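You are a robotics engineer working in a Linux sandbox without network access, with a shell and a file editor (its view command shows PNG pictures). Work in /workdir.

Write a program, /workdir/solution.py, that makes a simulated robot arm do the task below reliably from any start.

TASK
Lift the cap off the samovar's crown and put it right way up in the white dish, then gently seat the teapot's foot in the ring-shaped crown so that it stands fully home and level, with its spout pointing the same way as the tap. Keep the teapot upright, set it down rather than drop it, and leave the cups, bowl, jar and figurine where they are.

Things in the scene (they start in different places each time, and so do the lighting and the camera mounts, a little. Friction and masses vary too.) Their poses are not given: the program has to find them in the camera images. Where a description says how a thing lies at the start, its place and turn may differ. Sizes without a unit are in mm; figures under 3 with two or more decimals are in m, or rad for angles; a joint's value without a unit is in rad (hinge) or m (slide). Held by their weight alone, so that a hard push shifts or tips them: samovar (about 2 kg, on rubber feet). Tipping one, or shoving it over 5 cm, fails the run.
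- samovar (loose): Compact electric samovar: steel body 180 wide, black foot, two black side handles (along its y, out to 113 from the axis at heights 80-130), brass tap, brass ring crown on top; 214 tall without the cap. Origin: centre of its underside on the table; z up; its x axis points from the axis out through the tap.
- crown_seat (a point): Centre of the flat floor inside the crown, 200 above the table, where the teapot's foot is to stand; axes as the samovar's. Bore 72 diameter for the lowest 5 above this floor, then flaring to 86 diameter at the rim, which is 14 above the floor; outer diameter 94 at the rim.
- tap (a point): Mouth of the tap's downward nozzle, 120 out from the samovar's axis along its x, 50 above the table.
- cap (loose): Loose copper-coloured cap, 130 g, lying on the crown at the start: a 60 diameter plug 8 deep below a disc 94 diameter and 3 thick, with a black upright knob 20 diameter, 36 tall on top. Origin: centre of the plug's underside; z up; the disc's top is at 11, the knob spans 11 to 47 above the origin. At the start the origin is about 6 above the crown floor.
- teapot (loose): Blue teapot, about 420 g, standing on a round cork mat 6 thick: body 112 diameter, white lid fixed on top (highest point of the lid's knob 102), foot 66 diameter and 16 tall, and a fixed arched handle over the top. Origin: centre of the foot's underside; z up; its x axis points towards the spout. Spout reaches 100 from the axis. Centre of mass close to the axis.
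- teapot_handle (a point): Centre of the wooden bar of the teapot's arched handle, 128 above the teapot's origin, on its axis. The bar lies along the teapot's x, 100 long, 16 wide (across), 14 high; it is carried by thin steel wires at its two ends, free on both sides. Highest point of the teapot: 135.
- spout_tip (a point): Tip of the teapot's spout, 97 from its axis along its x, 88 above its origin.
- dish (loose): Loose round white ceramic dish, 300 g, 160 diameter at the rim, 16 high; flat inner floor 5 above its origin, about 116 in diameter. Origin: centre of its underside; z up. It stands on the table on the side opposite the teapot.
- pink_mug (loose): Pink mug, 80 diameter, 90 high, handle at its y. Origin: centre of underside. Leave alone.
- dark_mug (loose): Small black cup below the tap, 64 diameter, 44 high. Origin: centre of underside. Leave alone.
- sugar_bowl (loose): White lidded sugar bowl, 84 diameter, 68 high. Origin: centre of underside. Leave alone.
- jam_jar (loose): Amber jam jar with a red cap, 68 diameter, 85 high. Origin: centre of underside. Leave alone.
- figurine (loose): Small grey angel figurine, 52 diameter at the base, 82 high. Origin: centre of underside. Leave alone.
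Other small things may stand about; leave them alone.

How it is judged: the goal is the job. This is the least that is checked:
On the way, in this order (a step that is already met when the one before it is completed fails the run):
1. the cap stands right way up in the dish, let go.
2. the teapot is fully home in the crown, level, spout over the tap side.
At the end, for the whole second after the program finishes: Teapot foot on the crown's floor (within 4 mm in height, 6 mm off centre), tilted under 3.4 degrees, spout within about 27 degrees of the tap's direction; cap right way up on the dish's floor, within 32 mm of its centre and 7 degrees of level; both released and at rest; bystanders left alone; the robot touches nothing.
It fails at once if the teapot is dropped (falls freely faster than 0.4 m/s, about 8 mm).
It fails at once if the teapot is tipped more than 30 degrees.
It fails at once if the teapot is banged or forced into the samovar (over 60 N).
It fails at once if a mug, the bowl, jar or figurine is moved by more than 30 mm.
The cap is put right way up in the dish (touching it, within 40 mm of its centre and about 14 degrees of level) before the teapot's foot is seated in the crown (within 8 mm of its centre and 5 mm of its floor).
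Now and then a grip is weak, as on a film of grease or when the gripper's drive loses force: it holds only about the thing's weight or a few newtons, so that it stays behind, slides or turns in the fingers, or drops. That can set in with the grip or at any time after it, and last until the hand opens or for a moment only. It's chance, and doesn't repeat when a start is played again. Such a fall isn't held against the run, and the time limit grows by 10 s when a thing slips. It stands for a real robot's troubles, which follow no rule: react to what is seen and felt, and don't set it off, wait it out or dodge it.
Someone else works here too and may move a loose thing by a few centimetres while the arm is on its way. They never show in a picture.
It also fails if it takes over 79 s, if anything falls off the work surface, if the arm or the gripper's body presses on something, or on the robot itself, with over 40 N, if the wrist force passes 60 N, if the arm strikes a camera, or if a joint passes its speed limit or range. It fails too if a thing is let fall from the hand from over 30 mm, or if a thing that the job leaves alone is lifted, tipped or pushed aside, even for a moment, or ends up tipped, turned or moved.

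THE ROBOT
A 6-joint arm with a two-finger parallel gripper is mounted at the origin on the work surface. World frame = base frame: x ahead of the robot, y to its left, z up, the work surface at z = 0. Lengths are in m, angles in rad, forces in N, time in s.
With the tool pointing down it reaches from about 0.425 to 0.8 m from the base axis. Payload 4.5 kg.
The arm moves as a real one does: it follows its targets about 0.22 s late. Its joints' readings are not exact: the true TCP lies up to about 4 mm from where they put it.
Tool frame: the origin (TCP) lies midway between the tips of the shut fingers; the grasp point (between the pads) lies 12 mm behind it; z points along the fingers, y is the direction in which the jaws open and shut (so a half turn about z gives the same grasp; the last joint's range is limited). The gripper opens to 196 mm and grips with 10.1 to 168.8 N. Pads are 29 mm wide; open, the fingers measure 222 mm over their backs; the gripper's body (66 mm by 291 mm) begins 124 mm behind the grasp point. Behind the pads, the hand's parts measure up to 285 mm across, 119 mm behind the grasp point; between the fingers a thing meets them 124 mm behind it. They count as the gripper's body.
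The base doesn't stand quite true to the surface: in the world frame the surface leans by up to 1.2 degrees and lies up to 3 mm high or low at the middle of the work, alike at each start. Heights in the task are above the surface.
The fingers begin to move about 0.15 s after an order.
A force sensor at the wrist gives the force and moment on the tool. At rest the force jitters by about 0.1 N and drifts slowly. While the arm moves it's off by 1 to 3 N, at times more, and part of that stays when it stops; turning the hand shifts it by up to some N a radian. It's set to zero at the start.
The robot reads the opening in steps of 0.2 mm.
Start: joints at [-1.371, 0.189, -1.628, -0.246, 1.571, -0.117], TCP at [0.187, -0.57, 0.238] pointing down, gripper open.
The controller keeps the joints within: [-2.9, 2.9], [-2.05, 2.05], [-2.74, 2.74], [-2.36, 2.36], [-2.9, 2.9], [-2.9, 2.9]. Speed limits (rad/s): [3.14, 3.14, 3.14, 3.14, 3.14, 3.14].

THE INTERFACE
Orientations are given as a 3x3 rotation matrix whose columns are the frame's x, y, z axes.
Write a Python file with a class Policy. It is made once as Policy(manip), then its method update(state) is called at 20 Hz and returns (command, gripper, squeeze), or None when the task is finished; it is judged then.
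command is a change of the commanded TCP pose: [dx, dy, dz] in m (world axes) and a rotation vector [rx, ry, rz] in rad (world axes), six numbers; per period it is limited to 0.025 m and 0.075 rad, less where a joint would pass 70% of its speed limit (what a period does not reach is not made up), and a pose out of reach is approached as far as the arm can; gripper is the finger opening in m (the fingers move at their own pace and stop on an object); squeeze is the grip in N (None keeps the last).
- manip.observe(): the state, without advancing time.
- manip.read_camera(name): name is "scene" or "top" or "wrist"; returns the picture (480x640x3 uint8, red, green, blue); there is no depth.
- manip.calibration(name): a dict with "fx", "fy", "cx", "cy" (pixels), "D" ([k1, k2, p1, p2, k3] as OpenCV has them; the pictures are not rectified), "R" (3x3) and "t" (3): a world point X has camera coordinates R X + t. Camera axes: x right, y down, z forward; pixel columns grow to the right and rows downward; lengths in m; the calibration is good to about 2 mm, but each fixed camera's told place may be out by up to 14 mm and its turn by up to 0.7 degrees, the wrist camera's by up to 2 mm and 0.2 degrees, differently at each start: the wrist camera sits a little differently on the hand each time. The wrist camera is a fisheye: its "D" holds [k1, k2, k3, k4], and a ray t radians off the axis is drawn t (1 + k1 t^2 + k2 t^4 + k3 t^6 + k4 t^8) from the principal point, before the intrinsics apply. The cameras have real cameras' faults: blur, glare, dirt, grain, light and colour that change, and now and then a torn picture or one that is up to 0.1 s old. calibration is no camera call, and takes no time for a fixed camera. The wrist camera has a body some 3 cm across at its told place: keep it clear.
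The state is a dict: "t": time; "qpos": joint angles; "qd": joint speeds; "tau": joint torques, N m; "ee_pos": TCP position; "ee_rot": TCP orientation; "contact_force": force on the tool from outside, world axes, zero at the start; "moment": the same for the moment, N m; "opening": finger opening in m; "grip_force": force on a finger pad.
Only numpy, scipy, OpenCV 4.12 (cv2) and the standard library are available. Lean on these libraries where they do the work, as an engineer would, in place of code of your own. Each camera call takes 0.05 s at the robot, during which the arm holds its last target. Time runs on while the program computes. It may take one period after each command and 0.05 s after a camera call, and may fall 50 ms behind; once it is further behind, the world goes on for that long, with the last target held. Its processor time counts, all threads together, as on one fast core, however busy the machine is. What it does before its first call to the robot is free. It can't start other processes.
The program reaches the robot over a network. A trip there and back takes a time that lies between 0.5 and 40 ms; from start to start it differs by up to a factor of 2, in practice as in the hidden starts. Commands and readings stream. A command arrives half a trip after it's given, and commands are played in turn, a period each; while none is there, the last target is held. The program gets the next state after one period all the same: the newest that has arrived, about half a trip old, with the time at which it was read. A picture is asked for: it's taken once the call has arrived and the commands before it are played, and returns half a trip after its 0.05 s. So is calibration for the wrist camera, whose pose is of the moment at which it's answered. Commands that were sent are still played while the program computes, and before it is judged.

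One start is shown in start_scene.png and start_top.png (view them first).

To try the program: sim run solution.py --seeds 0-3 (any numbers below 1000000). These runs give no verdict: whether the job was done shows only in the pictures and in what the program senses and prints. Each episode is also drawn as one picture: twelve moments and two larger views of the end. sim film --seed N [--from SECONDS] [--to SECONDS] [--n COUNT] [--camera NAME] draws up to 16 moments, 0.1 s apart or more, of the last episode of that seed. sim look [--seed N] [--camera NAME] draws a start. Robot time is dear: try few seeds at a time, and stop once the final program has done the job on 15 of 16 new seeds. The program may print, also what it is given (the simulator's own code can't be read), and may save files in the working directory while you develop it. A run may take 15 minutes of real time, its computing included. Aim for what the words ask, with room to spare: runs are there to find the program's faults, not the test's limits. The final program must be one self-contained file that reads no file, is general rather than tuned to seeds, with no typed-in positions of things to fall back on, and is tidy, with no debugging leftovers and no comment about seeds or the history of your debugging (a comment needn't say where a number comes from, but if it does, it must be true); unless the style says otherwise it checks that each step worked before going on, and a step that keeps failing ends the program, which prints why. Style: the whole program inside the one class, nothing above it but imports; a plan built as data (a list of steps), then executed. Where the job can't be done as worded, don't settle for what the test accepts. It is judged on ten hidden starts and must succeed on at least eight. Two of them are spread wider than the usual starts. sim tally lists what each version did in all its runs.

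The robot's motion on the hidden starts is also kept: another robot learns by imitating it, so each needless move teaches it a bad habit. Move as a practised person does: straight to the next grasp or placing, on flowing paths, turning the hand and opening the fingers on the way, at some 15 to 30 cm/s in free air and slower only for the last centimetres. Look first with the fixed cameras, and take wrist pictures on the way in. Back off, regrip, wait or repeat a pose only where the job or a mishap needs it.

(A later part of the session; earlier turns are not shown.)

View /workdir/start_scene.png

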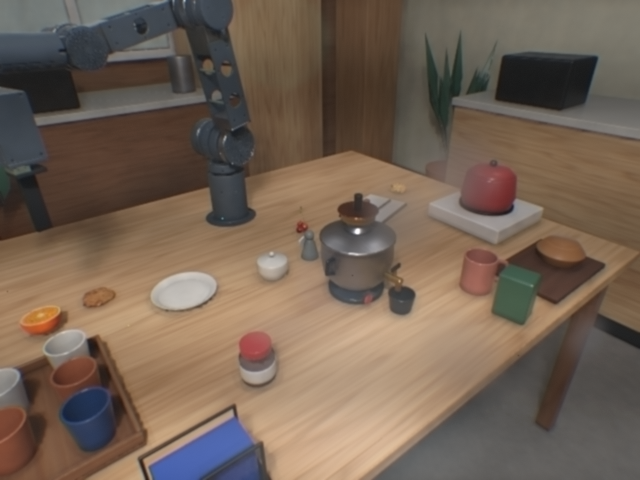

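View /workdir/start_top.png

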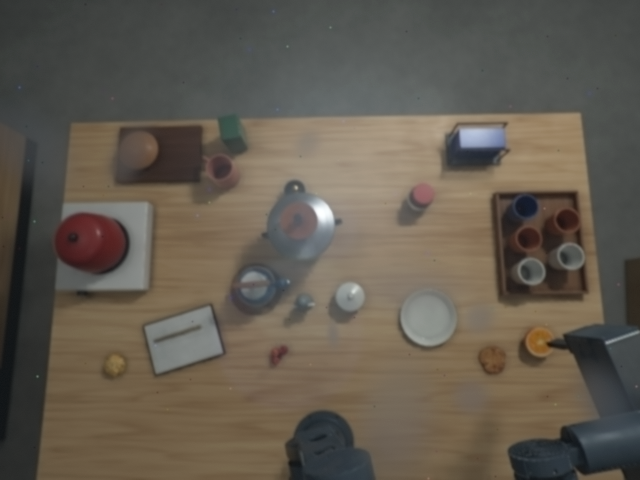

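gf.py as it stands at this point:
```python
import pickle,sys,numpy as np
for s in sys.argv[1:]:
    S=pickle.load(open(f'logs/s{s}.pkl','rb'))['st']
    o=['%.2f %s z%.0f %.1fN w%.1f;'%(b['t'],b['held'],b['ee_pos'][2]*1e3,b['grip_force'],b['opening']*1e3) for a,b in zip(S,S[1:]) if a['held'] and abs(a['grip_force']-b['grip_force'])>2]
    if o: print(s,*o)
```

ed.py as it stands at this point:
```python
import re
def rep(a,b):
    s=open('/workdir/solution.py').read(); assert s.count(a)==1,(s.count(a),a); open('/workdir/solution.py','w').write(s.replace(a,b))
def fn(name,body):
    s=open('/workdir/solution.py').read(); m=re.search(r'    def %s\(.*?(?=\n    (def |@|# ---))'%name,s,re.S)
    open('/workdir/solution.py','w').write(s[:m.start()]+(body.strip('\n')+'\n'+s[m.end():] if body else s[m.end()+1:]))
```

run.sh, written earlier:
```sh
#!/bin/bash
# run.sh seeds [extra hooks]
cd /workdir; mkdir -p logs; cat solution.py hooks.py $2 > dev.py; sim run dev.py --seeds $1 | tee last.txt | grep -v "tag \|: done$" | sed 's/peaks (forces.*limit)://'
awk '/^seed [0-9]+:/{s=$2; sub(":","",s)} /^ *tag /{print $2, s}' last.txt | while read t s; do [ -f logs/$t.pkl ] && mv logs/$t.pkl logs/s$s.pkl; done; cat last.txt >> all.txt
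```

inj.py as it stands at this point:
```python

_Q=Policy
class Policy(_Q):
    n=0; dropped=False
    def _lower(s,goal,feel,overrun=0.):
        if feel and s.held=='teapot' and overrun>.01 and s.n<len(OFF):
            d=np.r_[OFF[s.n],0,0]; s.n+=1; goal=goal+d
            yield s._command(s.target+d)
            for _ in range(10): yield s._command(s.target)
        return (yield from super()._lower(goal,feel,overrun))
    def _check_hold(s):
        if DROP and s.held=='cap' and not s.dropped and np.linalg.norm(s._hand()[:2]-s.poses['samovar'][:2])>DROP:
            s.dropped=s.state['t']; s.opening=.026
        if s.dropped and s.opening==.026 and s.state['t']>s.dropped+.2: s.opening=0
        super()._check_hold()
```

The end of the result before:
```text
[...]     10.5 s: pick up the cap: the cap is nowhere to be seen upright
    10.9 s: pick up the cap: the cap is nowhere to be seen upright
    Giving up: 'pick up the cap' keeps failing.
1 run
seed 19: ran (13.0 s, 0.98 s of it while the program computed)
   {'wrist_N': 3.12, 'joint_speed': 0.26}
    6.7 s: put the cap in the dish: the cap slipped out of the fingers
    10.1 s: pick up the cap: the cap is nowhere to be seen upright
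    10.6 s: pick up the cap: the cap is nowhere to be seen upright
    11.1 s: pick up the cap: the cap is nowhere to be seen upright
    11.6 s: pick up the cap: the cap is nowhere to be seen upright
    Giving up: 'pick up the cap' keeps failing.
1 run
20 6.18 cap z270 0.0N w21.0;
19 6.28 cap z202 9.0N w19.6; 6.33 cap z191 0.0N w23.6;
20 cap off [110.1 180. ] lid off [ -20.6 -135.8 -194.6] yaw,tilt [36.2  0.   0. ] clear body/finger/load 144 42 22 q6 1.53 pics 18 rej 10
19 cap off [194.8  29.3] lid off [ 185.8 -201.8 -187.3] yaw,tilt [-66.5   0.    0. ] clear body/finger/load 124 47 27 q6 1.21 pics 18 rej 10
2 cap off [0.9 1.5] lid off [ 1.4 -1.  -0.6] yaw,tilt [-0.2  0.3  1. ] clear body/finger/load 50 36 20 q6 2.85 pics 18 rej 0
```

```bash
cd /workdir; python3 - <<'E'
import pickle,cv2,numpy as np
cv2.imwrite('m.png',np.hstack([pickle.load(open(f'logs/s{s}.pkl','rb'))['views'][-1]['raw'][:350,:,::-1] for s in(20,19)]))
E
cp $(grep -o "/workdir/pics/film.*png" all.txt | tail -2 | head -1) f1.png; python3 -c "
import cv2,numpy as np
a=cv2.imread('m.png');b=cv2.resize(cv2.imread('f1.png')[225:],None,fx=1280/1200,fy=1280/1200);cv2.imwrite('m.png',np.vstack([a,b]))"
```

View /workdir/m.png

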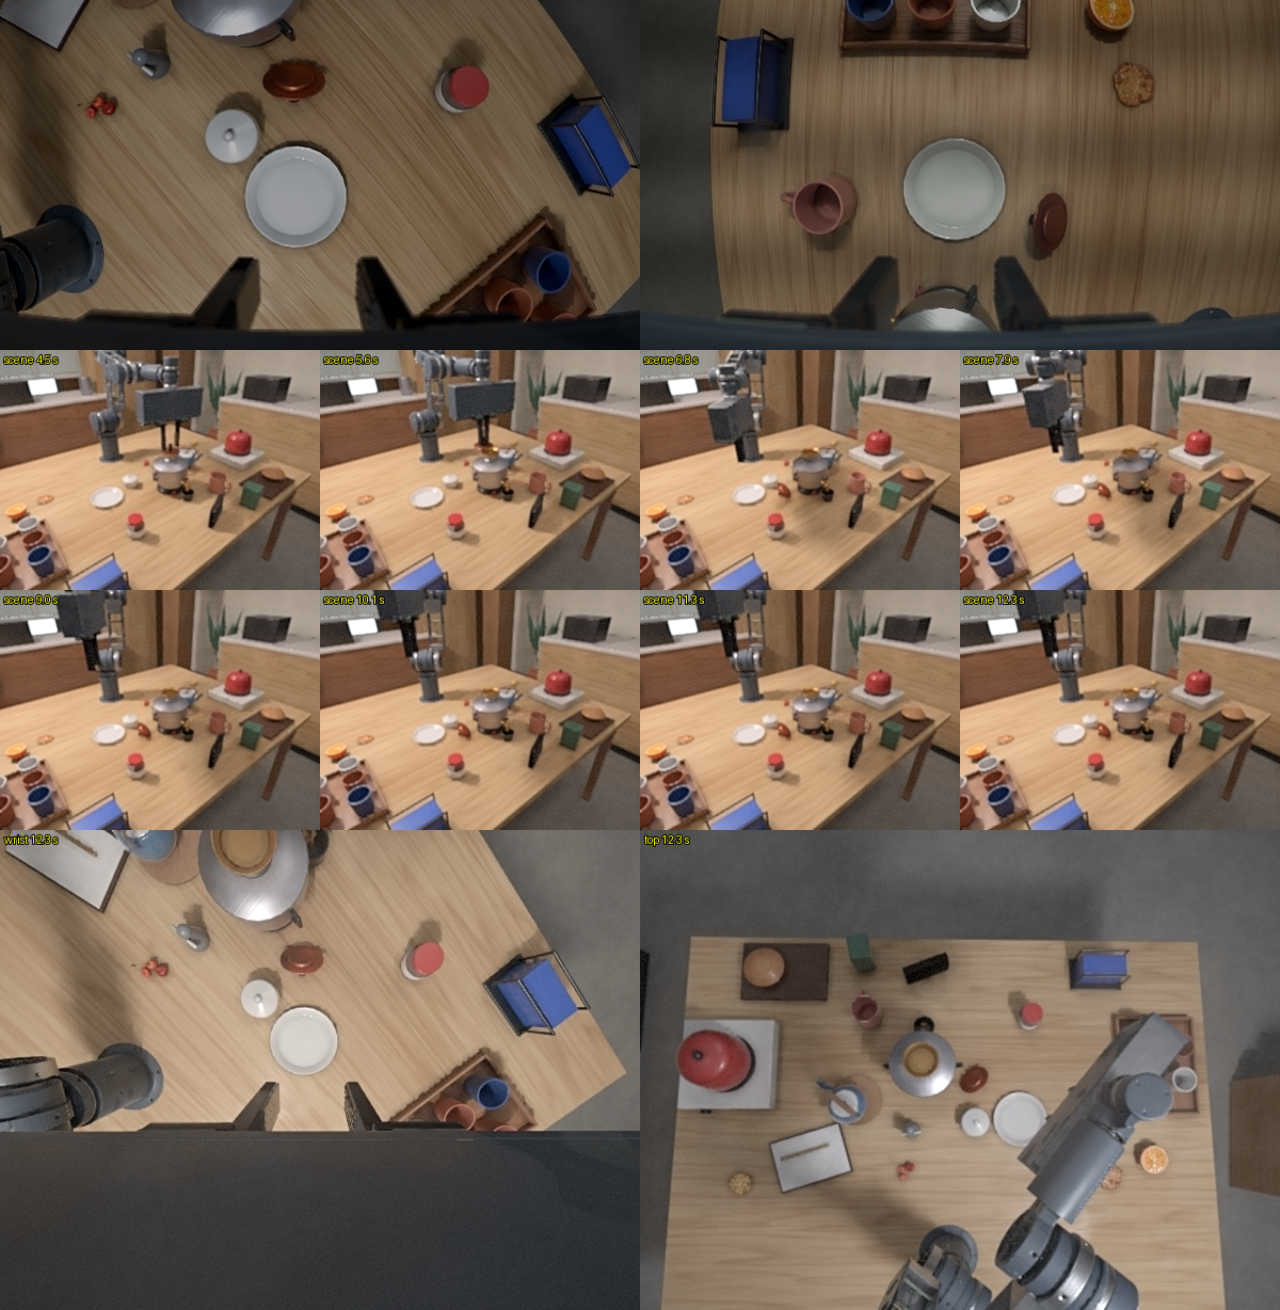

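```bash
cd /workdir; (sed "s/np.linalg.norm(s._hand()\[:2\]-s.poses\['samovar'\]\[:2\])>DROP/s._hand()[2]<DROP/" inj.py; echo "OFF=[(.007,.002)];DROP=.055") > i1.py; (cat inj.py; echo "OFF=[(.0,.014),(-.001,-.0075)];DROP=0") > i2.py
./run.sh 20 i1.py; grep -q Traceback last.txt || ./run.sh 19 i2.py; python3 gf.py 20 19; python3 sm.py 20 19; grep done last.txt
```

```text
seed 20: ran (21.8 s, 0.16 s of it while the program computed)
   {'wrist_N': 27.47, 'joint_speed': 0.48}; upsets: ['dish was moved 26 mm at 6.4 s']
      touch True [ 2.9 -2.4  8.2] inhand [  0.1  -0.9 -20. ]
      touch True [-5.4 -3.2 -0.5] inhand [  -0.3   -0.5 -110. ]
1 run
seed 19: ran (23.98 s, 0.14 s of it while the program computed)
   {'wrist_N': 20.64, 'joint_speed': 0.49}
      touch True [ 1.1 -0.9 -0.3] inhand [ -0.3  -0.2 -20.4]
      touch True [ 2.3 -1.2 13.2] inhand [  -0.2   -0.4 -110. ]
    18.3 s: seat the teapot: it is 13 mm off the height at which it should stand
      touch True [ 3.1  4.2 -0.1] inhand [  -0.3   -0.3 -110. ]
1 run
20 8.16 cap z46 0.0N w21.0; 8.46 cap z35 30.1N w19.3;
20 cap off [-5.1 -9.4] lid off [ 1.4 -0.6  0.8] yaw,tilt [0.7 0.3 1.6] clear body/finger/load 64 36 21 q6 1.60 pics 19 rej 1
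19 cap off [ 1.  -0.8] lid off [ 1.8 -3.  -1.8] yaw,tilt [-0.3  0.8  2. ] clear body/finger/load 97 36 27 q6 1.98 pics 15 rej 0
    0.3 s: survey the table: done
    4.8 s: pick up the cap: done
    8.9 s: put the cap in the dish: done
    9.4 s: check the cap: done
    13.4 s: pick up the teapot: done
    18.3 s: pick up the teapot: done
    21.7 s: seat the teapot: done
    22.7 s: check the teapot: done
```

```bash
cd /workdir; sed -n 1,480p solution.py; awk 'length>120{print FILENAME": "FNR}' solution.py; wc -l solution.py
```

```text
from collections import Counter, defaultdict, deque
from types import SimpleNamespace

import cv2
import numpy as np
from scipy.interpolate import interp1d
from scipy.ndimage import uniform_filter1d
from scipy.optimize import least_squares
from scipy.spatial.transform import Rotation, Slerp


class Policy:
    """Puts the samovar's cap in the dish, then seats the teapot in the crown.

    The hand always points down; its pose is (x, y, z, yaw), the yaw unwrapped.
    A thing's pose is (x, y, z, yaw, tilt about x, tilt about y).
    Steps are generators that yield one robot command per period.
    """

    class Mishap(Exception):
        """A step did not work."""

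    PERIOD = 0.05
    CRUISE = 0.28
    ACCEL = 0.6
    TURN_RATE = 1.25
    NEARING = 0.08
    FEELING = 0.04
    CREEP = 0.011
    OPEN = 0.060
    FIRST_LOOK = 0.15    # way left to go at the first and last wrist pictures
    LAST_LOOK = 0.03
    SWEEP = 0.06         # sideways speed above which a picture's age matters
    INNER_REACH = 0.45
    WRIST_RANGE = 2.85
    ARM_OFFSET = 0.07    # of the TCP from the plane of the arm
    PICTURE_AGE = 0.055  # when the camera call returns
    CROWN_FLOOR = 0.200
    CROWN_RIM = 0.214
    CAP_SEAT = 0.206
    DISH_FLOOR = 0.005
    CLUTTER = 0.10       # the small things on the table are lower than this

    # Visible circles (radius, height above the thing's origin).
    CIRCLES = {
        "samovar": [(0.090, 0.150), (0.047, 0.215)],
        "cap": [(0.047, 0.011), (0.010, 0.047)],
        "dish": [(0.080, 0.016)],
        "teapot": [(0.056, 0.053), (0.0383, 0.086)],
    }
    # Heights of the fingertips and of the thing's top, width between the pads, squeeze.
    GRIPS = {
        "cap": SimpleNamespace(tips=0.020, top=0.047, width=0.020, squeeze=30.0),
        "teapot": SimpleNamespace(tips=0.110, top=0.135, width=0.016, squeeze=45.0),
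    }

    # ------------------------------------------------------------------ plan

    def __init__(self, manip):
        self.manip = manip
        self.plan = [
            # (title, action, arguments, index of the step to go back to after a mishap)
            ("survey the table", self._survey, (), 0),
            ("pick up the cap", self._pick, ("cap",), 1),
            ("put the cap in the dish", self._place, ("cap", "dish"), 1),
            ("check the cap", self._check, ("cap", 0.2), 1),
            ("pick up the teapot", self._pick, ("teapot",), 4),
            ("seat the teapot", self._place, ("teapot", "samovar"), 4),
            ("check the teapot", self._check, ("teapot", 0.0), 4),
        ]
        self.history = deque(maxlen=12)
        self.cameras = {}
        self.poses = {}
        self.votes = defaultdict(lambda: defaultdict(list))
        self.levels = {"samovar": 0.0, "dish": 0.0, "teapot": 0.006, "cap": self.CAP_SEAT}  # until picked up
        self.table_points = []
        self.held = None     # name of the thing in the hand
        self.in_hand = None  # its origin relative to the TCP, in axes that turn with the hand
        self.lifted_from = None
        self.astray = None   # name of a thing that has to be looked for again
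        self.target = None
        self.speed = 0.0
        self.opening = self.OPEN
        self.squeeze = self.GRIPS["cap"].squeeze
        self.commands = self._execute()

    def update(self, state):
        self._record(state)
        if self.target is None:
            self.target = self._hand()
        return next(self.commands, None)

    def _execute(self):
        mishaps = Counter()
        index = 0
        while index < len(self.plan):
            title, action, arguments, back = self.plan[index]
            try:
                yield from action(*arguments)
                print(f"{self.state['t']:.1f} s: {title}: done")
                index += 1
            except self.Mishap as why:
                print(f"{self.state['t']:.1f} s: {title}: {why}")
                mishaps[index] += 1
                if mishaps[index] == 4:
                    print(f"Giving up: '{title}' keeps failing.")
                    return
                index, self.speed = back, 0.0
                yield self._command(self.target)

    # ----------------------------------------------------------------- steps

    def _survey(self):
        """Finds the things roughly from overhead; the scene camera helps with the tap's direction."""
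        if not self.cameras:
            self.cameras = {camera: self.manip.calibration(camera) for camera in ("top", "scene")}
            wrist = self.manip.calibration("wrist")
            self.cameras["wrist"] = dict(wrist, R=wrist["R"] @ self.state["ee_rot"],
                                         t=wrist["R"] @ self.state["ee_pos"] + wrist["t"])
        view = self._picture("top")
        for name in ("samovar", "dish", "teapot"):
            self.poses[name] = self._detect(view, name, self.levels[name], 0.45)
            if self.poses[name] is None:
                raise self.Mishap(f"the {name} is not to be seen")
        for name in ("samovar", "teapot"):
            self.poses[name][3] = self._direction(view, name, self.poses[name])
        view = self._picture("scene")
        samovar = self._locate(view, "samovar", self.poses["samovar"], 0.06, needed=0.4)
        if samovar is not None:
            self.poses["samovar"][3] = self._direction(view, "samovar", samovar)
        self.poses["cap"] = self.poses["samovar"] + [0, 0, self.CAP_SEAT, 0, 0, 0]
        yield from ()

    def _pick(self, name):
        """Comes down on the thing from above and shuts the fingers on it."""
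        if self.held == name:
            return
        grip = self.GRIPS[name]
        self.opening, self.squeeze = self.OPEN, grip.squeeze
        if self.astray == name:
            yield from self._find_again(name)
            if self._is_home(name, self.poses[name]):
                return
        yaw = self._teapot_grip_yaw() if name == "teapot" else self._cap_grip_yaw()

        def goal():
            pose = self.poses[name]
            turn = self._wrap(pose[3] - yaw, np.pi) if name == "teapot" else 0.0
            point = self._to_world(pose, [0, 0, grip.tips])
            return np.r_[point, self._reachable_yaw(point, yaw + turn)]

        yield from self._approach(name, goal, gap=grip.top - grip.tips + 0.006, end_speed=self.NEARING)
        if (yield from self._lower(goal(), feel=False)):
            yield from self._rise(0.05)
            raise self.Mishap("the fingers met something on the way down")
        self.opening = 0.0
        yield from self._wait(lambda: self.state["opening"] < grip.width + 0.002, 1.2)
        yield from self._wait(lambda: self.state["grip_force"] > 0.9 * grip.squeeze, 0.25)
        if abs(self.state["opening"] - grip.width) > 0.004 or self.state["grip_force"] < 0.7 * grip.squeeze:
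            yield from self._release()
            yield from self._rise(0.07)
            self.astray = name
            raise self.Mishap("the fingers did not shut on it properly")
        self.held, self.lifted_from = name, self.target.copy()
        self.levels.pop(name, None)
        self.in_hand = self._relative(self._hand(), self.poses[name])
        self.in_hand[3] -= self._wrap(self.in_hand[3], np.pi)

    def _place(self, name, support):
        """Carries the held thing over its support, sets it down by feel and lets go."""
        if self.held is None:  # it slipped into its place
            return
        if self.astray == support:
            yield from self._find_again(support)
        dish_yaw = self._dish_yaw()

        def goal():
            pose = self.poses[support]
            if support == "dish":
                spot, yaw = self._dish_spot(), dish_yaw
            else:
                spot = pose[:3] + [0, 0, self.CROWN_FLOOR]
                yaw = self._reachable_yaw(spot, self._unwound_yaw(spot, pose[3] - self.in_hand[3]))
            return np.r_[spot - Rotation.from_euler("z", yaw).apply(self.in_hand[:3]), yaw]

        yield from self._approach(support, goal, gap=0.024, end_speed=self.FEELING)
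        touched = yield from self._lower(goal(), feel=True, overrun=0.028)
        excess = self._hand()[2] - goal()[2]
        if not touched or (support == "samovar" and excess > 0.009):
            yield from self._rise(0.04)
            raise self.Mishap(f"it is {excess * 1000:.0f} mm off the height at which it should stand")
        self.poses[name] = self._absolute(self._hand(), self.in_hand)
        yield from self._release()

    def _put_back(self):
        """Sets a weakly held thing down where it stood, for a fresh grip."""
        name, origin = self.held, self.lifted_from
        height = max(self._hand()[2], (self._hand()[2] + self.target[2]) / 2)
        yield self._command(np.r_[origin[:2], height, origin[3]])
        self.speed = 0.0
        yield from self._lower(origin + [0, 0, 0.004, 0], feel=True, overrun=0.005)
        yield from self._release()
        yield from self._rise(0.04)
        self.astray = name
        raise self.Mishap(f"the grip on the {name} is weak")

    def _check(self, name, end_speed):
        """Lifts the hand clear and looks back at how the thing stands."""
        yield from self._rise(self.poses[name][2] + self.GRIPS[name].tips + 0.06 - self.target[2], end_speed)
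        for attempt in range(3):
            if attempt or not end_speed:
                self.speed = 0.0
                yield from self._wait(self._settled, 0.5)
            pose = self._locate(self._picture("wrist"), name, self.poses[name], 0.02, tilting=name == "teapot")
            if pose is not None and self._is_home(name, pose):
                return
        self.astray = name
        raise self.Mishap("it does not stand as it should")

    def _is_home(self, name, pose):
        if name == "cap":
            return np.linalg.norm((pose - self.poses["dish"])[:2]) < 0.024
        samovar = self.poses["samovar"]
        lid = self.CIRCLES[name][1][1]
        error = self._to_world(pose, [0, 0, lid]) - self._to_world(samovar, [0, 0, self.CROWN_FLOOR + lid])
        return (np.linalg.norm(error[:2]) < 0.006 and abs(error[2]) < 0.009
                and abs(self._wrap(pose[3] - samovar[3])) < 0.2 and np.linalg.norm(pose[4:]) < 0.065)

    def _find_again(self, name):
        """Looks for a thing that has gone astray: from where the hand is, then from higher up."""
        yield from self._wait(lambda: self.held or self.state["opening"] > self.OPEN - 0.003, 0.8)
        for lookout in (0.0, 0.30, 0.42):
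            yield from self._rise(lookout - self.target[2])
            yield from self._wait(self._settled, 0.5)
            view = self._picture("wrist")
            for guess, needed in self._likely_poses(view, name):
                pose = self._locate(view, name, guess, 0.035, name == "teapot", needed)
                if pose is not None and (name != "cap" or self._knob_shows(view, pose)):
                    self.poses[name], self.astray = pose, None
                    return
        raise self.Mishap(f"the {name} is nowhere to be seen upright")

    def _likely_poses(self, view, name):
        """On the crown, or wherever on the table the picture suggests; each with the fit it needs."""
        last, samovar = self.poses[name], self.poses["samovar"]
        if name in self.GRIPS and np.linalg.norm((last - samovar)[:2]) < 0.15:
            yield np.r_[samovar[:2], self.CAP_SEAT, last[3:]], 0.5
        guess = self._detect(view, name, self.DISH_FLOOR, 0.6)
        if guess is not None:
            guess[3] = last[3]
            yield guess, 0.65
        if name != "cap":
            yield np.r_[last[:2], self.DISH_FLOOR, last[3:]], 0.7

    # ------------------------------------------------------ choice of poses

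    def _unwound_yaw(self, point, yaw):
        """The yaw, give or take whole turns, that winds the last joint least."""
        middle = self._base_angle(point)
        return middle + self._wrap(yaw - middle)

    def _reachable_yaw(self, point, yaw):
        middle = self._base_angle(point)
        return np.clip(yaw, middle - self.WRIST_RANGE, middle + self.WRIST_RANGE)

    def _base_angle(self, point):
        return np.arctan2(point[1], point[0]) - np.arcsin(self.ARM_OFFSET / np.hypot(*point[:2]))

    def _teapot_grip_yaw(self):
        """Of the two ways to hold the bar, the one with least turning that suits both ends.

        Where neither does, the hand stops a little short of the bar's direction,
        and the shutting pads square the teapot up on its mat.
        """
        teapot, samovar = self.poses["teapot"], self.poses["samovar"]
        options = []
        for flip in (0.0, np.pi):
            pick = self._unwound_yaw(teapot, teapot[3] + flip)
            seat = self._unwound_yaw(samovar, samovar[3] + flip)
            cost = (abs(pick - self.target[3]) + abs(seat - pick)
                    + 100 * abs(pick - self._reachable_yaw(teapot, pick))
                    + 400 * abs(seat - self._reachable_yaw(samovar, seat)))
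            options.append((cost, pick))
        return min(options)[1]

    def _cap_grip_yaw(self):
        """The knob is round, so the turn towards the dish is shared between both moves."""
        if self.poses["cap"][2] < self.CLUTTER:
            return self._low_yaw(self.poses["cap"], self.target[3])
        return (self.target[3] + self._dish_yaw()) / 2

    def _dish_yaw(self):
        return self._low_yaw(self.poses["dish"], self._teapot_grip_yaw())

    def _low_yaw(self, point, next_yaw):
        """A yaw for work at table height: the wide hand turns its flat side to the samovar."""
        dx, dy = point[:2] - self.poses["samovar"][:2]
        yaws = self._base_angle(point) + np.linspace(-2.6, 2.6, 105)
        skew = abs(self._wrap(yaws - np.arctan2(dy, dx), np.pi))
        cost = 1.2 * abs(yaws - self.target[3]) + abs(next_yaw - yaws) + 0.5 * skew
        return yaws[np.argmin(np.where(skew < 0.4, cost, np.inf))]

    def _dish_spot(self):
        """The middle of the dish's floor, or a little further out if the samovar is close."""
        away = np.r_[(self.poses["dish"] - self.poses["samovar"])[:2], 0]
        distance = np.linalg.norm(away)
        shift = np.clip(0.18 - distance, 0, 0.018)
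        return self.poses["dish"][:3] + [0, 0, self.DISH_FLOOR] + shift * away / distance

    # ---------------------------------------------------------------- motion

    def _approach(self, name, goal, gap, end_speed):
        """Sweeps to `gap` above goal(), correcting the aim with wrist pictures of `name`.

        The hand goes past the end of the sweep only once two pictures agree, the last from close by.
        """
        planned = goal()
        path, limit, length = self._route(planned + [0, 0, gap, 0], end_speed)
        along, shift, drift = 0.0, np.zeros(4), np.zeros(4)
        sightings, sure = [self.poses[name]], False
        next_time, next_mark, deadline = 0.0, self.FIRST_LOOK, np.inf
        while True:
            self._check_hold()
            if self._weak_at_lift_off():
                yield from self._put_back()
            left, aim = max(length - along, 0.0), goal()
            miss = aim - planned - shift
            ready = sure and np.linalg.norm(miss[:2]) < 0.004 and np.linalg.norm((aim - self._hand())[:2]) < 0.007
            if left == 0:
                if ready:
                    return
                deadline = min(deadline, self.state["t"] + 2.0)
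            if self.state["t"] > deadline:
                self.target, self.astray = self._hand(), None if sure else name
                raise self.Mishap(f"the {name} is {'not reached' if sure else 'not clearly seen'}")
            close = left < self.LAST_LOOK and np.linalg.norm(self._velocity()[:2]) < self.SWEEP
            look = not sure and self.state["t"] >= next_time and (
                close or (self.LAST_LOOK < left < next_mark and self._in_sight(name)))
            self.speed = min(self.speed + self.ACCEL * self.PERIOD, limit(length - left))
            if ready:
                along += self.speed * self.PERIOD
            else:
                self.speed = min(self.speed, np.sqrt(2 * self.ACCEL * left))
                # The target stands still during a picture, so it is sent ahead first.
                along += min(self.speed * self.PERIOD * (1 + look), left + 1e-9)
            drift += 0.6 * (np.clip(6 * miss, [-0.12] * 3 + [-0.6], [0.12] * 3 + [0.6]) - drift)
            shift += drift * self.PERIOD
            yield self._command(path(along) + shift)
            if look:
                sure = self._sight(name, sightings) and close
                next_time, next_mark = self.state["t"] + 0.09, left / 2

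    def _route(self, end, end_speed):
        """Up, across and down with rounded corners.

        Returns the pose and the speed limit as functions of distance, and the length.
        """
        start = self.target
        hang = -self.in_hand[2] if self.held else 0.0
        line = np.linspace(start[:2], end[:2], 30)
        across = np.linalg.norm(end[:2] - start[:2])
        corners, straight = [], []
        if across > 0.06 or start[2] < end[2] - 0.005:
            top = max(end[2] + (0.055 if self.held else 0.08), self.CLUTTER + 0.06 + hang)
            if np.linalg.norm(line - self.poses["samovar"][:2], axis=1).min() < 0.16:
                top = max(top, self.CROWN_RIM + 0.035 + hang)
            if self.held or start[2] < self.CROWN_RIM + 0.02:
                top = max(top, start[2] + 0.035)
                corners.append(np.r_[start[:2], top])
                straight.append(max(0.015, self.CLUTTER + hang - start[2]))
            corners.append(np.r_[end[:2], top])
            straight.append(max(0.03, self.CLUTTER + 0.02 + hang - end[2]))
        polygon = np.array([start[:3], *corners, end[:3] - [0, 0, 1e-4]])
        legs = np.diff(polygon, axis=0)
        sizes = np.linalg.norm(legs, axis=1) + 1e-9
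        blends = np.minimum(sizes / 2, 0.15)
        if corners:
            blends[-1] = sizes[-1] - straight[-1]
        if len(corners) == 2:
            blends[0] = sizes[0] - straight[0]
        cuts = legs * (blends / sizes)[:, None]
        u = np.linspace(0, 1, 60)[:, None]
        arcs = [corner - (1 - u) ** 2 * cuts[i] + u ** 2 * cuts[i + 1] for i, corner in enumerate(corners)]
        points = np.vstack([polygon[0], *arcs, polygon[-1]])
        distance = self._arc_length(points)
        points = interp1d(distance, points, axis=0)(np.linspace(0, distance[-1], 200))

        # Bow outwards where the straight line would come too near the base.
        if across > 0.06:
            share = np.linalg.norm(points[:, :2] - start[:2], axis=1) / across
            bow = share * (1 - share)
            radius = np.linalg.norm(points[:, :2], axis=1)
            lack = min(self.INNER_REACH, radius[0], radius[-1]) - radius
            points[:, :2] *= (1 + max(0.0, (lack / (bow + 1e-3)).max()) * bow / radius)[:, None]
        distance = self._arc_length(points)
        length = distance[-1]

        # Turn between the straight ends.
        first = straight[0] if len(corners) == 2 else 0.0
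        last = length - (straight[-1] + 0.02 if corners else 0.0)
        share = np.clip((distance - first) / (last - first), 0, 1)
        turned = np.cumsum(np.minimum(1, 5 * np.minimum(share, 1 - share)))
        yaw = start[3] + (end[3] - start[3]) * turned / turned[-1]

        heading = np.gradient(points, distance, axis=0)
        curvature = uniform_filter1d(np.linalg.norm(np.gradient(heading, distance, axis=0), axis=1), 3)
        limit = np.min([np.full_like(distance, self.CRUISE),
                        np.sqrt(1.0 / (abs(curvature) + 1e-6)),
                        self.TURN_RATE / (abs(np.gradient(yaw, distance)) + 1e-6),
                        end_speed + 1.6 * (length - distance)], axis=0)
        energy = limit ** 2 + 2 * self.ACCEL * distance
        limit = np.sqrt(abs(np.minimum.accumulate(energy[::-1])[::-1] - 2 * self.ACCEL * distance))
        path = interp1d(distance, np.c_[points, yaw], axis=0, fill_value="extrapolate")
        return path, interp1d(distance, limit), length

    def _lower(self, end, feel, overrun=0.0):
        """Goes straight down to `end`, and up to `overrun` further; returns whether something was touched.

        With `feel` it creeps the last part until the load is taken, and follows the crown's flare inwards.
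        """
        end, floor = end.copy(), end[2] - overrun
        rest = np.median([state["contact_force"] for state in list(self.history)[-5:]], axis=0)
        nudges = touches = 0
        while self.target[2] > floor + 1e-5:
            self._check_hold()
            force = self.state["contact_force"] - rest
            sideways, height = np.linalg.norm(force[:2]), self._hand()[2]
            if force[2] > (2.5 if feel else 8.0):
                self.speed = 0.0
                if feel and nudges < 20 and height > end[2] + 0.002 and sideways > max(1.5, 0.35 * force[2]):
                    nudges, touches = nudges + 1, 0
                    end[:2] += 0.0007 * force[:2] / sideways
                else:
                    touches += 1
                yield self._command(np.r_[end[:2], height, end[3]])
                if touches == 3 or not feel:
                    return True
                continue
            touches = 0
            rest += 0.08 * force
            left = max(self.target[2] - end[2], 0.0)
            if feel:
                limit = 0.0 if nudges else min(4 * left, max(self.FEELING, 2 * left - 0.02))
            else:
                limit = min(np.sqrt(self.ACCEL * left), self.NEARING)
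            self.speed = min(self.speed + self.ACCEL * self.PERIOD, max(limit, self.CREEP))
            pose = self.target + 0.3 * (end - self.target)
            pose[2] = max(self.target[2] - self.speed * self.PERIOD, floor)
            yield self._command(pose)
        self.speed = 0.0
        return False

    def _rise(self, height, end_speed=0.0):
        top = self.target[2] + height
        while (left := top - self.target[2]) > 1e-5:
            self.speed = min(self.speed + self.ACCEL * self.PERIOD, np.sqrt(end_speed ** 2 + self.ACCEL * left))
            step = self.speed * self.PERIOD
            yield self._command(self.target + [0, 0, step if end_speed else min(step, left), 0])

    def _release(self):
        self.held, self.opening = None, max(self.OPEN, self.state["opening"] + 0.02)
        free = self.state["opening"] + 0.008
        yield from self._wait(lambda: self.state["opening"] > free, 1.5)

    def _wait(self, condition, timeout):
        deadline = self.state["t"] + timeout
        while self.state["t"] < deadline and not condition():
            yield self._command(self.target)

    def _settled(self):
        return np.linalg.norm((self.target - self._hand())[:3]) < 0.005

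    def _weak_at_lift_off(self):
        """Whether the pads' force has sagged while the load is still just over where it stood."""
        if self.held is None or self.lifted_from is None:
            return False
        moved = self._hand() - self.lifted_from
        if np.linalg.norm(moved[:2]) > 0.008:
            self.lifted_from = None
            return False
841 solution.py
```

```bash
cd /workdir; python3 - <<'E'
from ed import *
rep('''            if force[2] > (2.5 if feel else 8.0):''','''            if force[2] > (2.5 if feel and height < end[2] + 0.03 else 8.0):''')
rep('''            yield from self._rise(0.04)
            raise self.Mishap(f"it is''','''            self.in_hand[2] -= max(excess, 0.0) / 2  # it may have slid unseen; the next pictures will tell
            yield from self._rise(0.04)
            raise self.Mishap(f"it is''')
rep('''            pose = self._locate(self._picture("wrist"), name, self.poses[name], 0.02, tilting=name == "teapot")
''','''            view = self._picture("wrist")
            if name == "cap" and (dish := self._locate(view, "dish", self.poses["dish"], 0.04)) is not None:
                self.poses["dish"][:2] = dish[:2]
            pose = self._locate(view, name, self.poses[name], 0.02, tilting=name == "teapot")
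''')
rep('skew < 0.4','skew < 0.25')
rep('''    PERIOD = 0.05
    CRUISE = 0.28
    ACCEL = 0.6
    TURN_RATE = 1.25
    NEARING = 0.08
    FEELING = 0.04
    CREEP = 0.011
    OPEN = 0.060
''','''    PERIOD = 0.05
    ACCEL = 0.6
    TURN_RATE = 1.25
    CRUISE = 0.28        # speeds: in free air,
    NEARING = 0.08       # coming down around a thing,
    FEELING = 0.04       # lowering a load,
    CREEP = 0.011        # and touching down
    OPEN = 0.060
''')
rep('''        self.votes = defaultdict(lambda: defaultdict(list))
        self.levels = {"samovar": 0.0, "dish": 0.0, "teapot": 0.006, "cap": self.CAP_SEAT}  # until picked up
''','''        self.votes = defaultdict(lambda: defaultdict(list))  # on a thing's yaw, by camera
        # Heights above the table of the things not yet picked up.
        self.levels = {"samovar": 0.0, "dish": 0.0, "teapot": 0.006, "cap": self.CAP_SEAT}
''')
E
cat > fin.sh <<'E'
sim run solution.py --seeds $1 > fin.txt; cat fin.txt >> finall.txt; grep -v "drawn\|printed:\|: done$" fin.txt | sed 's/peaks (forces.*limit)://'; grep -c "check the teapot: done" fin.txt
python3 - <<'P'
import re,cv2,numpy as np
I=[cv2.putText(cv2.imread(f)[675:975,:600].copy(),s,(5,25),0,.8,(255,0,255),2) for s,f in re.findall(r'seed (\d+) drawn, picture: (\S+)',open('fin.txt').read())]
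while len(I)%2:I.append(I[0]*0)
cv2.imwrite('m.png',np.vstack([np.hstack(I[i:i+2]) for i in range(0,len(I),2)]))
P
E
bash fin.sh 1000-1001
```

View /workdir/m.png

```text
seed 1000: ran (22.62 s, 0.17 s of it while the program computed)
   {'wrist_N': 9.35, 'joint_speed': 0.38}; upsets: ['dish was moved 30 mm at 5.5 s']
seed 1001: ran (20.27 s, 0.17 s of it while the program computed)
   {'wrist_N': 7.69, 'joint_speed': 0.37}; upsets: ['dish was moved 31 mm at 6.3 s']
2 run
2
```

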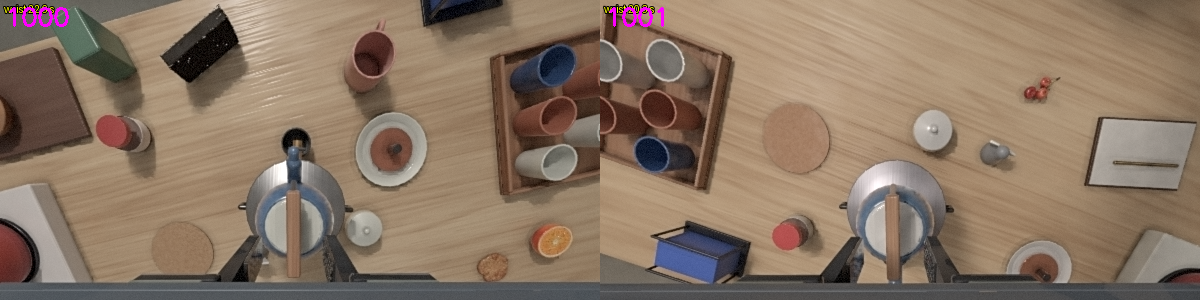

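```bash
cd /workdir; bash fin.sh 1002-1015; python3 - <<'P'
import re,cv2,numpy as np
I=[cv2.putText(cv2.resize(cv2.imread(f)[475:625,945:1155],None,fx=2,fy=2,interpolation=cv2.INTER_CUBIC),s,(5,25),0,.8,(255,0,255),2) for s,f in re.findall(r'seed (\d+) drawn, picture: (\S+)',open('finall.txt').read())]
cv2.imwrite('m2.png',np.vstack([np.hstack(I[i:i+4]) for i in range(0,16,4)]))
P
```

View /workdir/m.png

View /workdir/m2.png

```text
seed 1002: ran (20.47 s, 0.17 s of it while the program computed)
   {'wrist_N': 12.55, 'joint_speed': 0.32}
seed 1003: ran (20.96 s, 0.17 s of it while the program computed)
   {'wrist_N': 10.25, 'joint_speed': 0.54}; upsets: ['dish was moved 34 mm at 4.3 s']
seed 1004: ran (21.52 s, 0.15 s of it while the program computed)
   {'wrist_N': 12.82, 'joint_speed': 0.53}; upsets: ['dish was moved 32 mm at 6.0 s']
seed 1005: ran (21.72 s, 0.17 s of it while the program computed)
   {'wrist_N': 9.88, 'joint_speed': 0.55}
seed 1006: ran (20.36 s, 0.16 s of it while the program computed)
   {'wrist_N': 8.05, 'joint_speed': 0.44}; upsets: ['dish was moved 27 mm at 6.1 s']
seed 1007: ran (26.69 s, 0.17 s of it while the program computed)
   {'wrist_N': 8.14, 'joint_speed': 0.48}; upsets: ['dish was moved 19 mm at 10.6 s']
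    7.3 s: put the cap in the dish: the grip on the cap is weak
seed 1008: ran (21.84 s, 0.15 s of it while the program computed)
   {'wrist_N': 10.47, 'joint_speed': 0.38}; upsets: ['dish was moved 19 mm at 6.0 s']
seed 1009: ran (21.58 s, 0.17 s of it while the program computed)
   {'wrist_N': 7.85, 'joint_speed': 0.29}; upsets: ['dish was moved 32 mm at 7.0 s']
seed 1010: ran (24.12 s, 0.16 s of it while the program computed)
   {'wrist_N': 11.42, 'joint_speed': 0.52}
    6.9 s: put the cap in the dish: the grip on the cap is weak
seed 1011: ran (20.9 s, 0.17 s of it while the program computed)
   {'wrist_N': 9.34, 'joint_speed': 0.35}; upsets: ['dish was moved 32 mm at 6.4 s']
seed 1012: ran (24.24 s, 0.16 s of it while the program computed)
   {'wrist_N': 12.88, 'joint_speed': 0.33}
    7.3 s: put the cap in the dish: the grip on the cap is weak
seed 1013: ran (20.4 s, 0.17 s of it while the program computed)
   {'wrist_N': 10.43, 'joint_speed': 0.29}; upsets: ['dish was moved 30 mm at 5.5 s']
seed 1014: ran (20.84 s, 0.17 s of it while the program computed)
   {'wrist_N': 10.73, 'joint_speed': 0.35}
seed 1015: ran (25.0 s, 0.27 s of it while the program computed)
   {'wrist_N': 10.1, 'joint_speed': 0.38}; upsets: ['dish was moved 29 mm at 6.9 s']
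    16.5 s: seat the teapot: the grip on the teapot is weak
14 run
14
```

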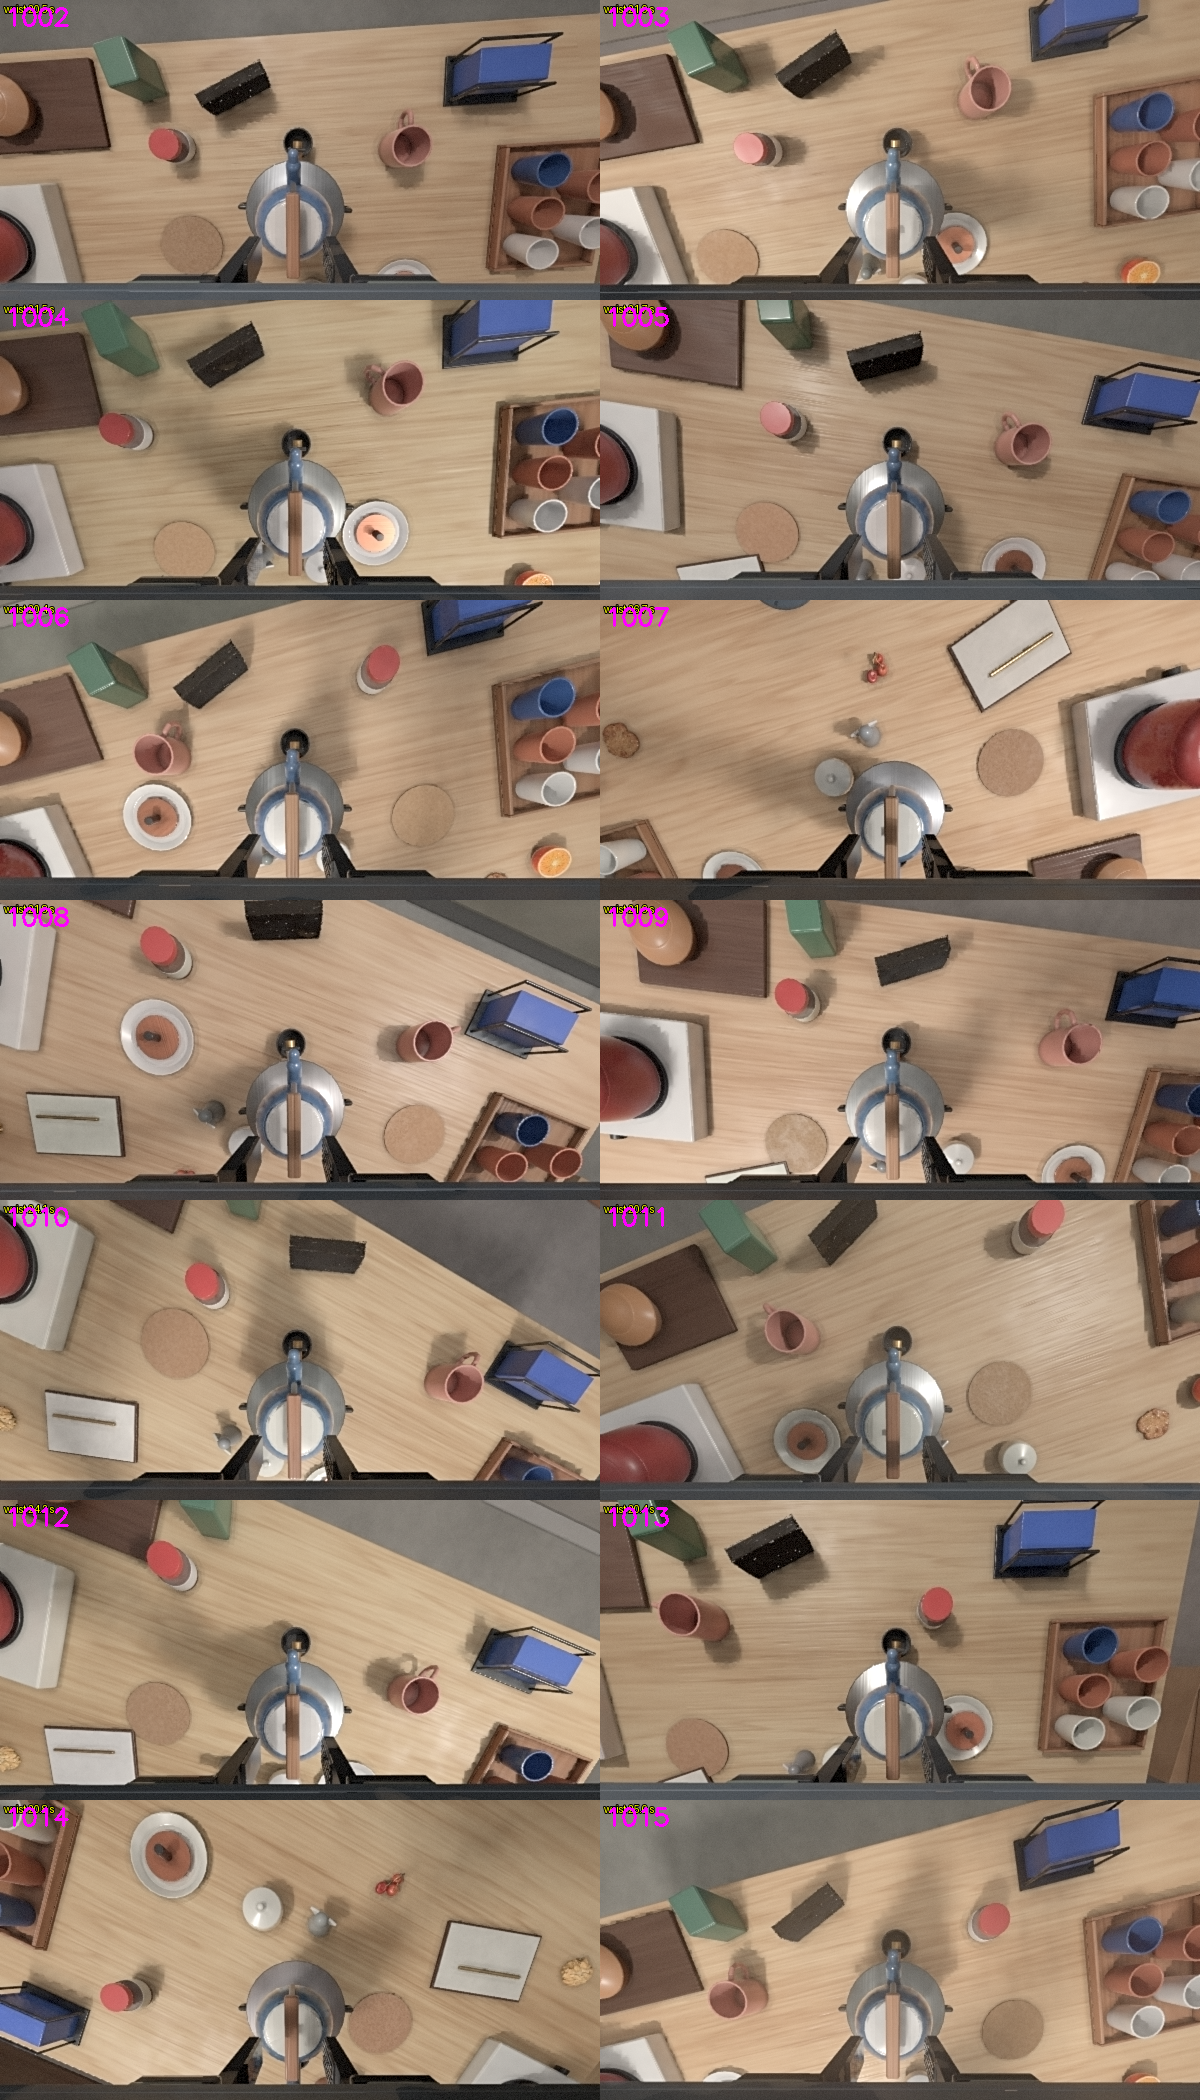

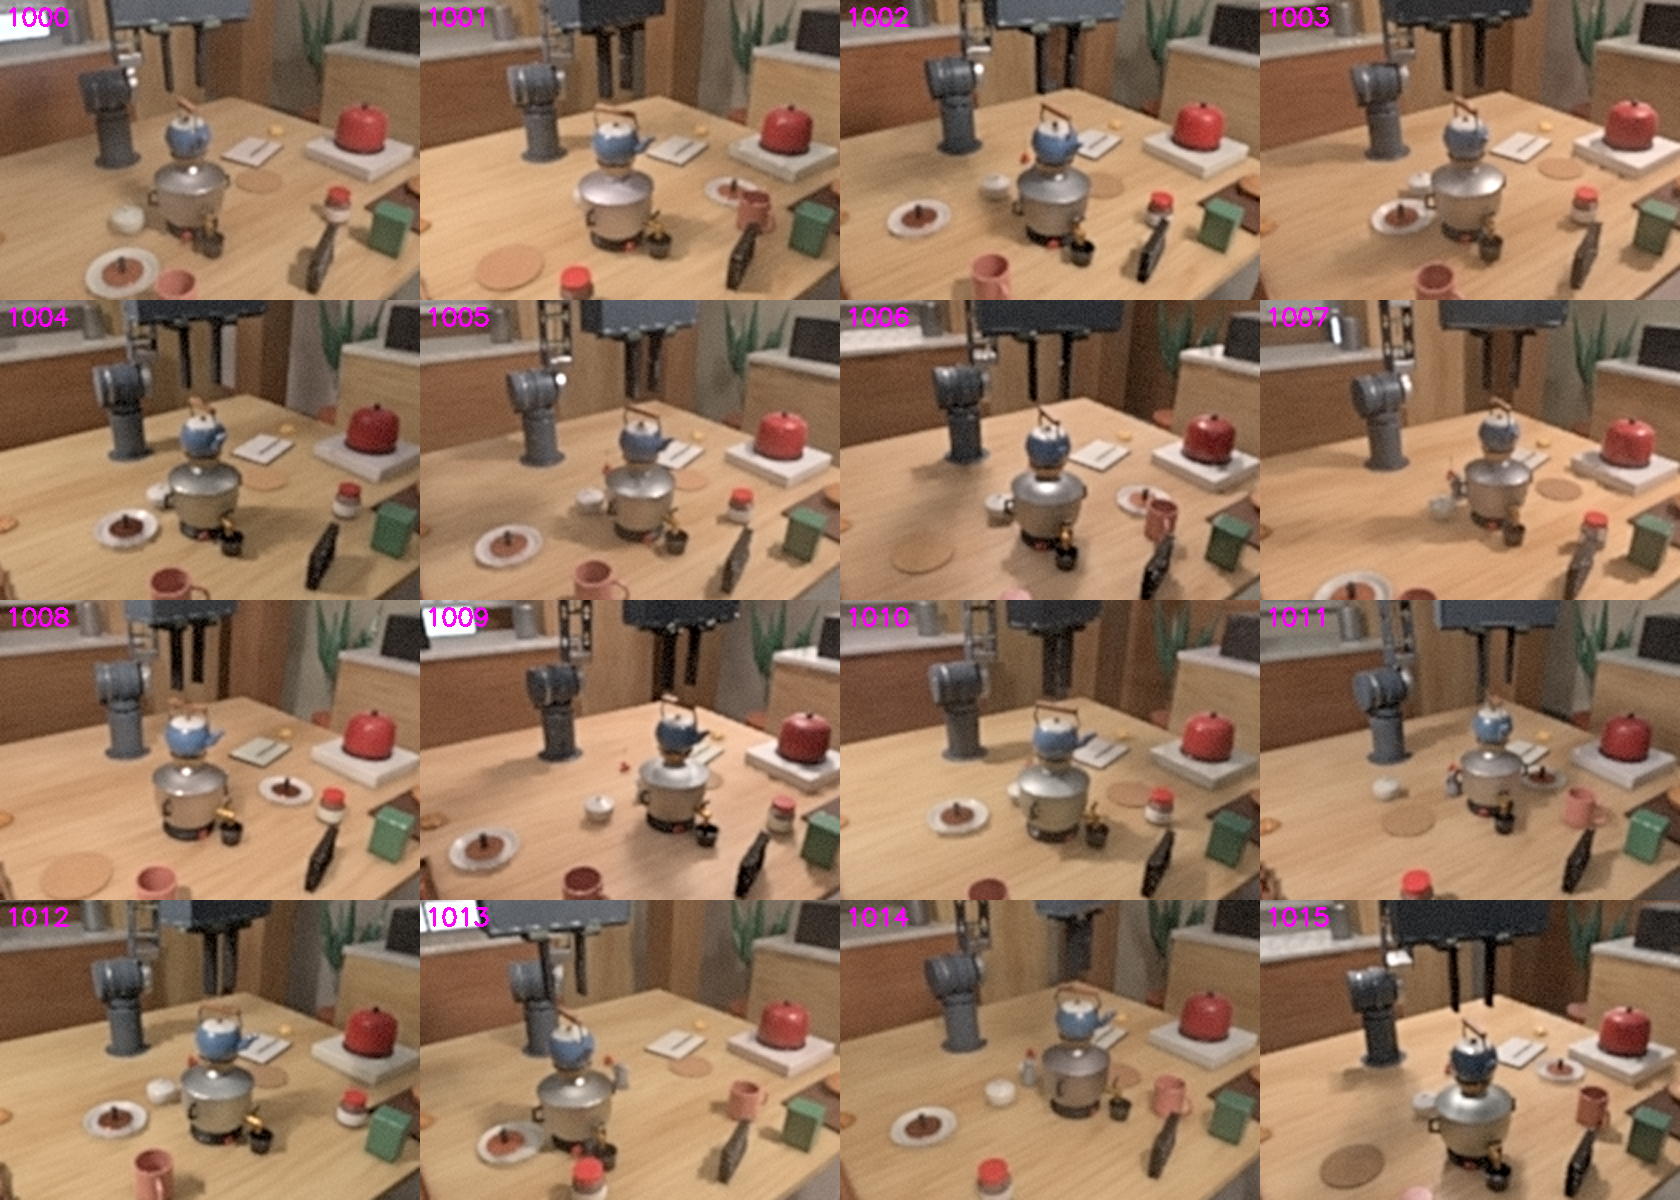

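```bash
cd /workdir; sim tally; grep -n -i "seed\|debug\|open(\|pickle\|imwrite" solution.py; python3 - <<'E'
import re,ast
s=open('solution.py').read();print([type(n).__name__ for n in ast.parse(s).body],'unused:',[n for n in re.findall(r'def (_\w+)',s)+re.findall(r'^    ([A-Z_]+) =',s,re.M) if s.count(n)<2])
E
grep -c "dish was moved" finall.txt
```

```text
version 1, probe0.py: 12 runs, on seeds 0-11; peak wrist force 0 N, highest fall 0 mm, largest shift of a thing to be left alone 0 mm
version 2, probe1.py: 1 runs, on seeds 2; peak wrist force 2 N, highest fall 0 mm, largest shift of a thing to be left alone 0 mm
version 3, dev.py: 2 runs, on seeds 0-1; peak wrist force 11 N, highest fall 0 mm, largest shift of a thing to be left alone 0 mm
version 4, dev.py: 8 runs, on seeds 2-9; peak wrist force 26 N, highest fall 0 mm, largest shift of a thing to be left alone 0 mm
version 5, dev.py: 8 runs, on seeds 10-17; peak wrist force 9 N, highest fall 0 mm, largest shift of a thing to be left alone 0 mm
version 6, dev.py: 8 runs, on seeds 14,34,38-39,47,57,64,71; peak wrist force 4 N, highest fall 0 mm, largest shift of a thing to be left alone 0 mm
version 7, dev.py: 6 runs, on seeds 14,34,38-39,57,71; peak wrist force 12 N, highest fall 0 mm, largest shift of a thing to be left alone 0 mm
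version 8, dev.py: 1 runs, on seeds 20; peak wrist force 3 N, highest fall 183 mm, largest shift of a thing to be left alone 0 mm
version 9, dev.py: 1 runs, on seeds 19; peak wrist force 3 N, highest fall 151 mm, largest shift of a thing to be left alone 0 mm
version 10, dev.py: 1 runs, on seeds 20; peak wrist force 28 N, highest fall 11 mm, largest shift of a thing to be left alone 0 mm
version 11, dev.py: 1 runs, on seeds 19; peak wrist force 21 N, highest fall 0 mm, largest shift of a thing to be left alone 0 mm
version 12, solution.py as it stands: 16 runs, on seeds 1000-1015; peak wrist force 13 N, highest fall 0 mm, largest shift of a thing to be left alone 0 mm
['ImportFrom', 'ImportFrom', 'Import', 'Import', 'ImportFrom', 'ImportFrom', 'ImportFrom', 'ImportFrom', 'ClassDef'] unused: ['__init__']
11
```

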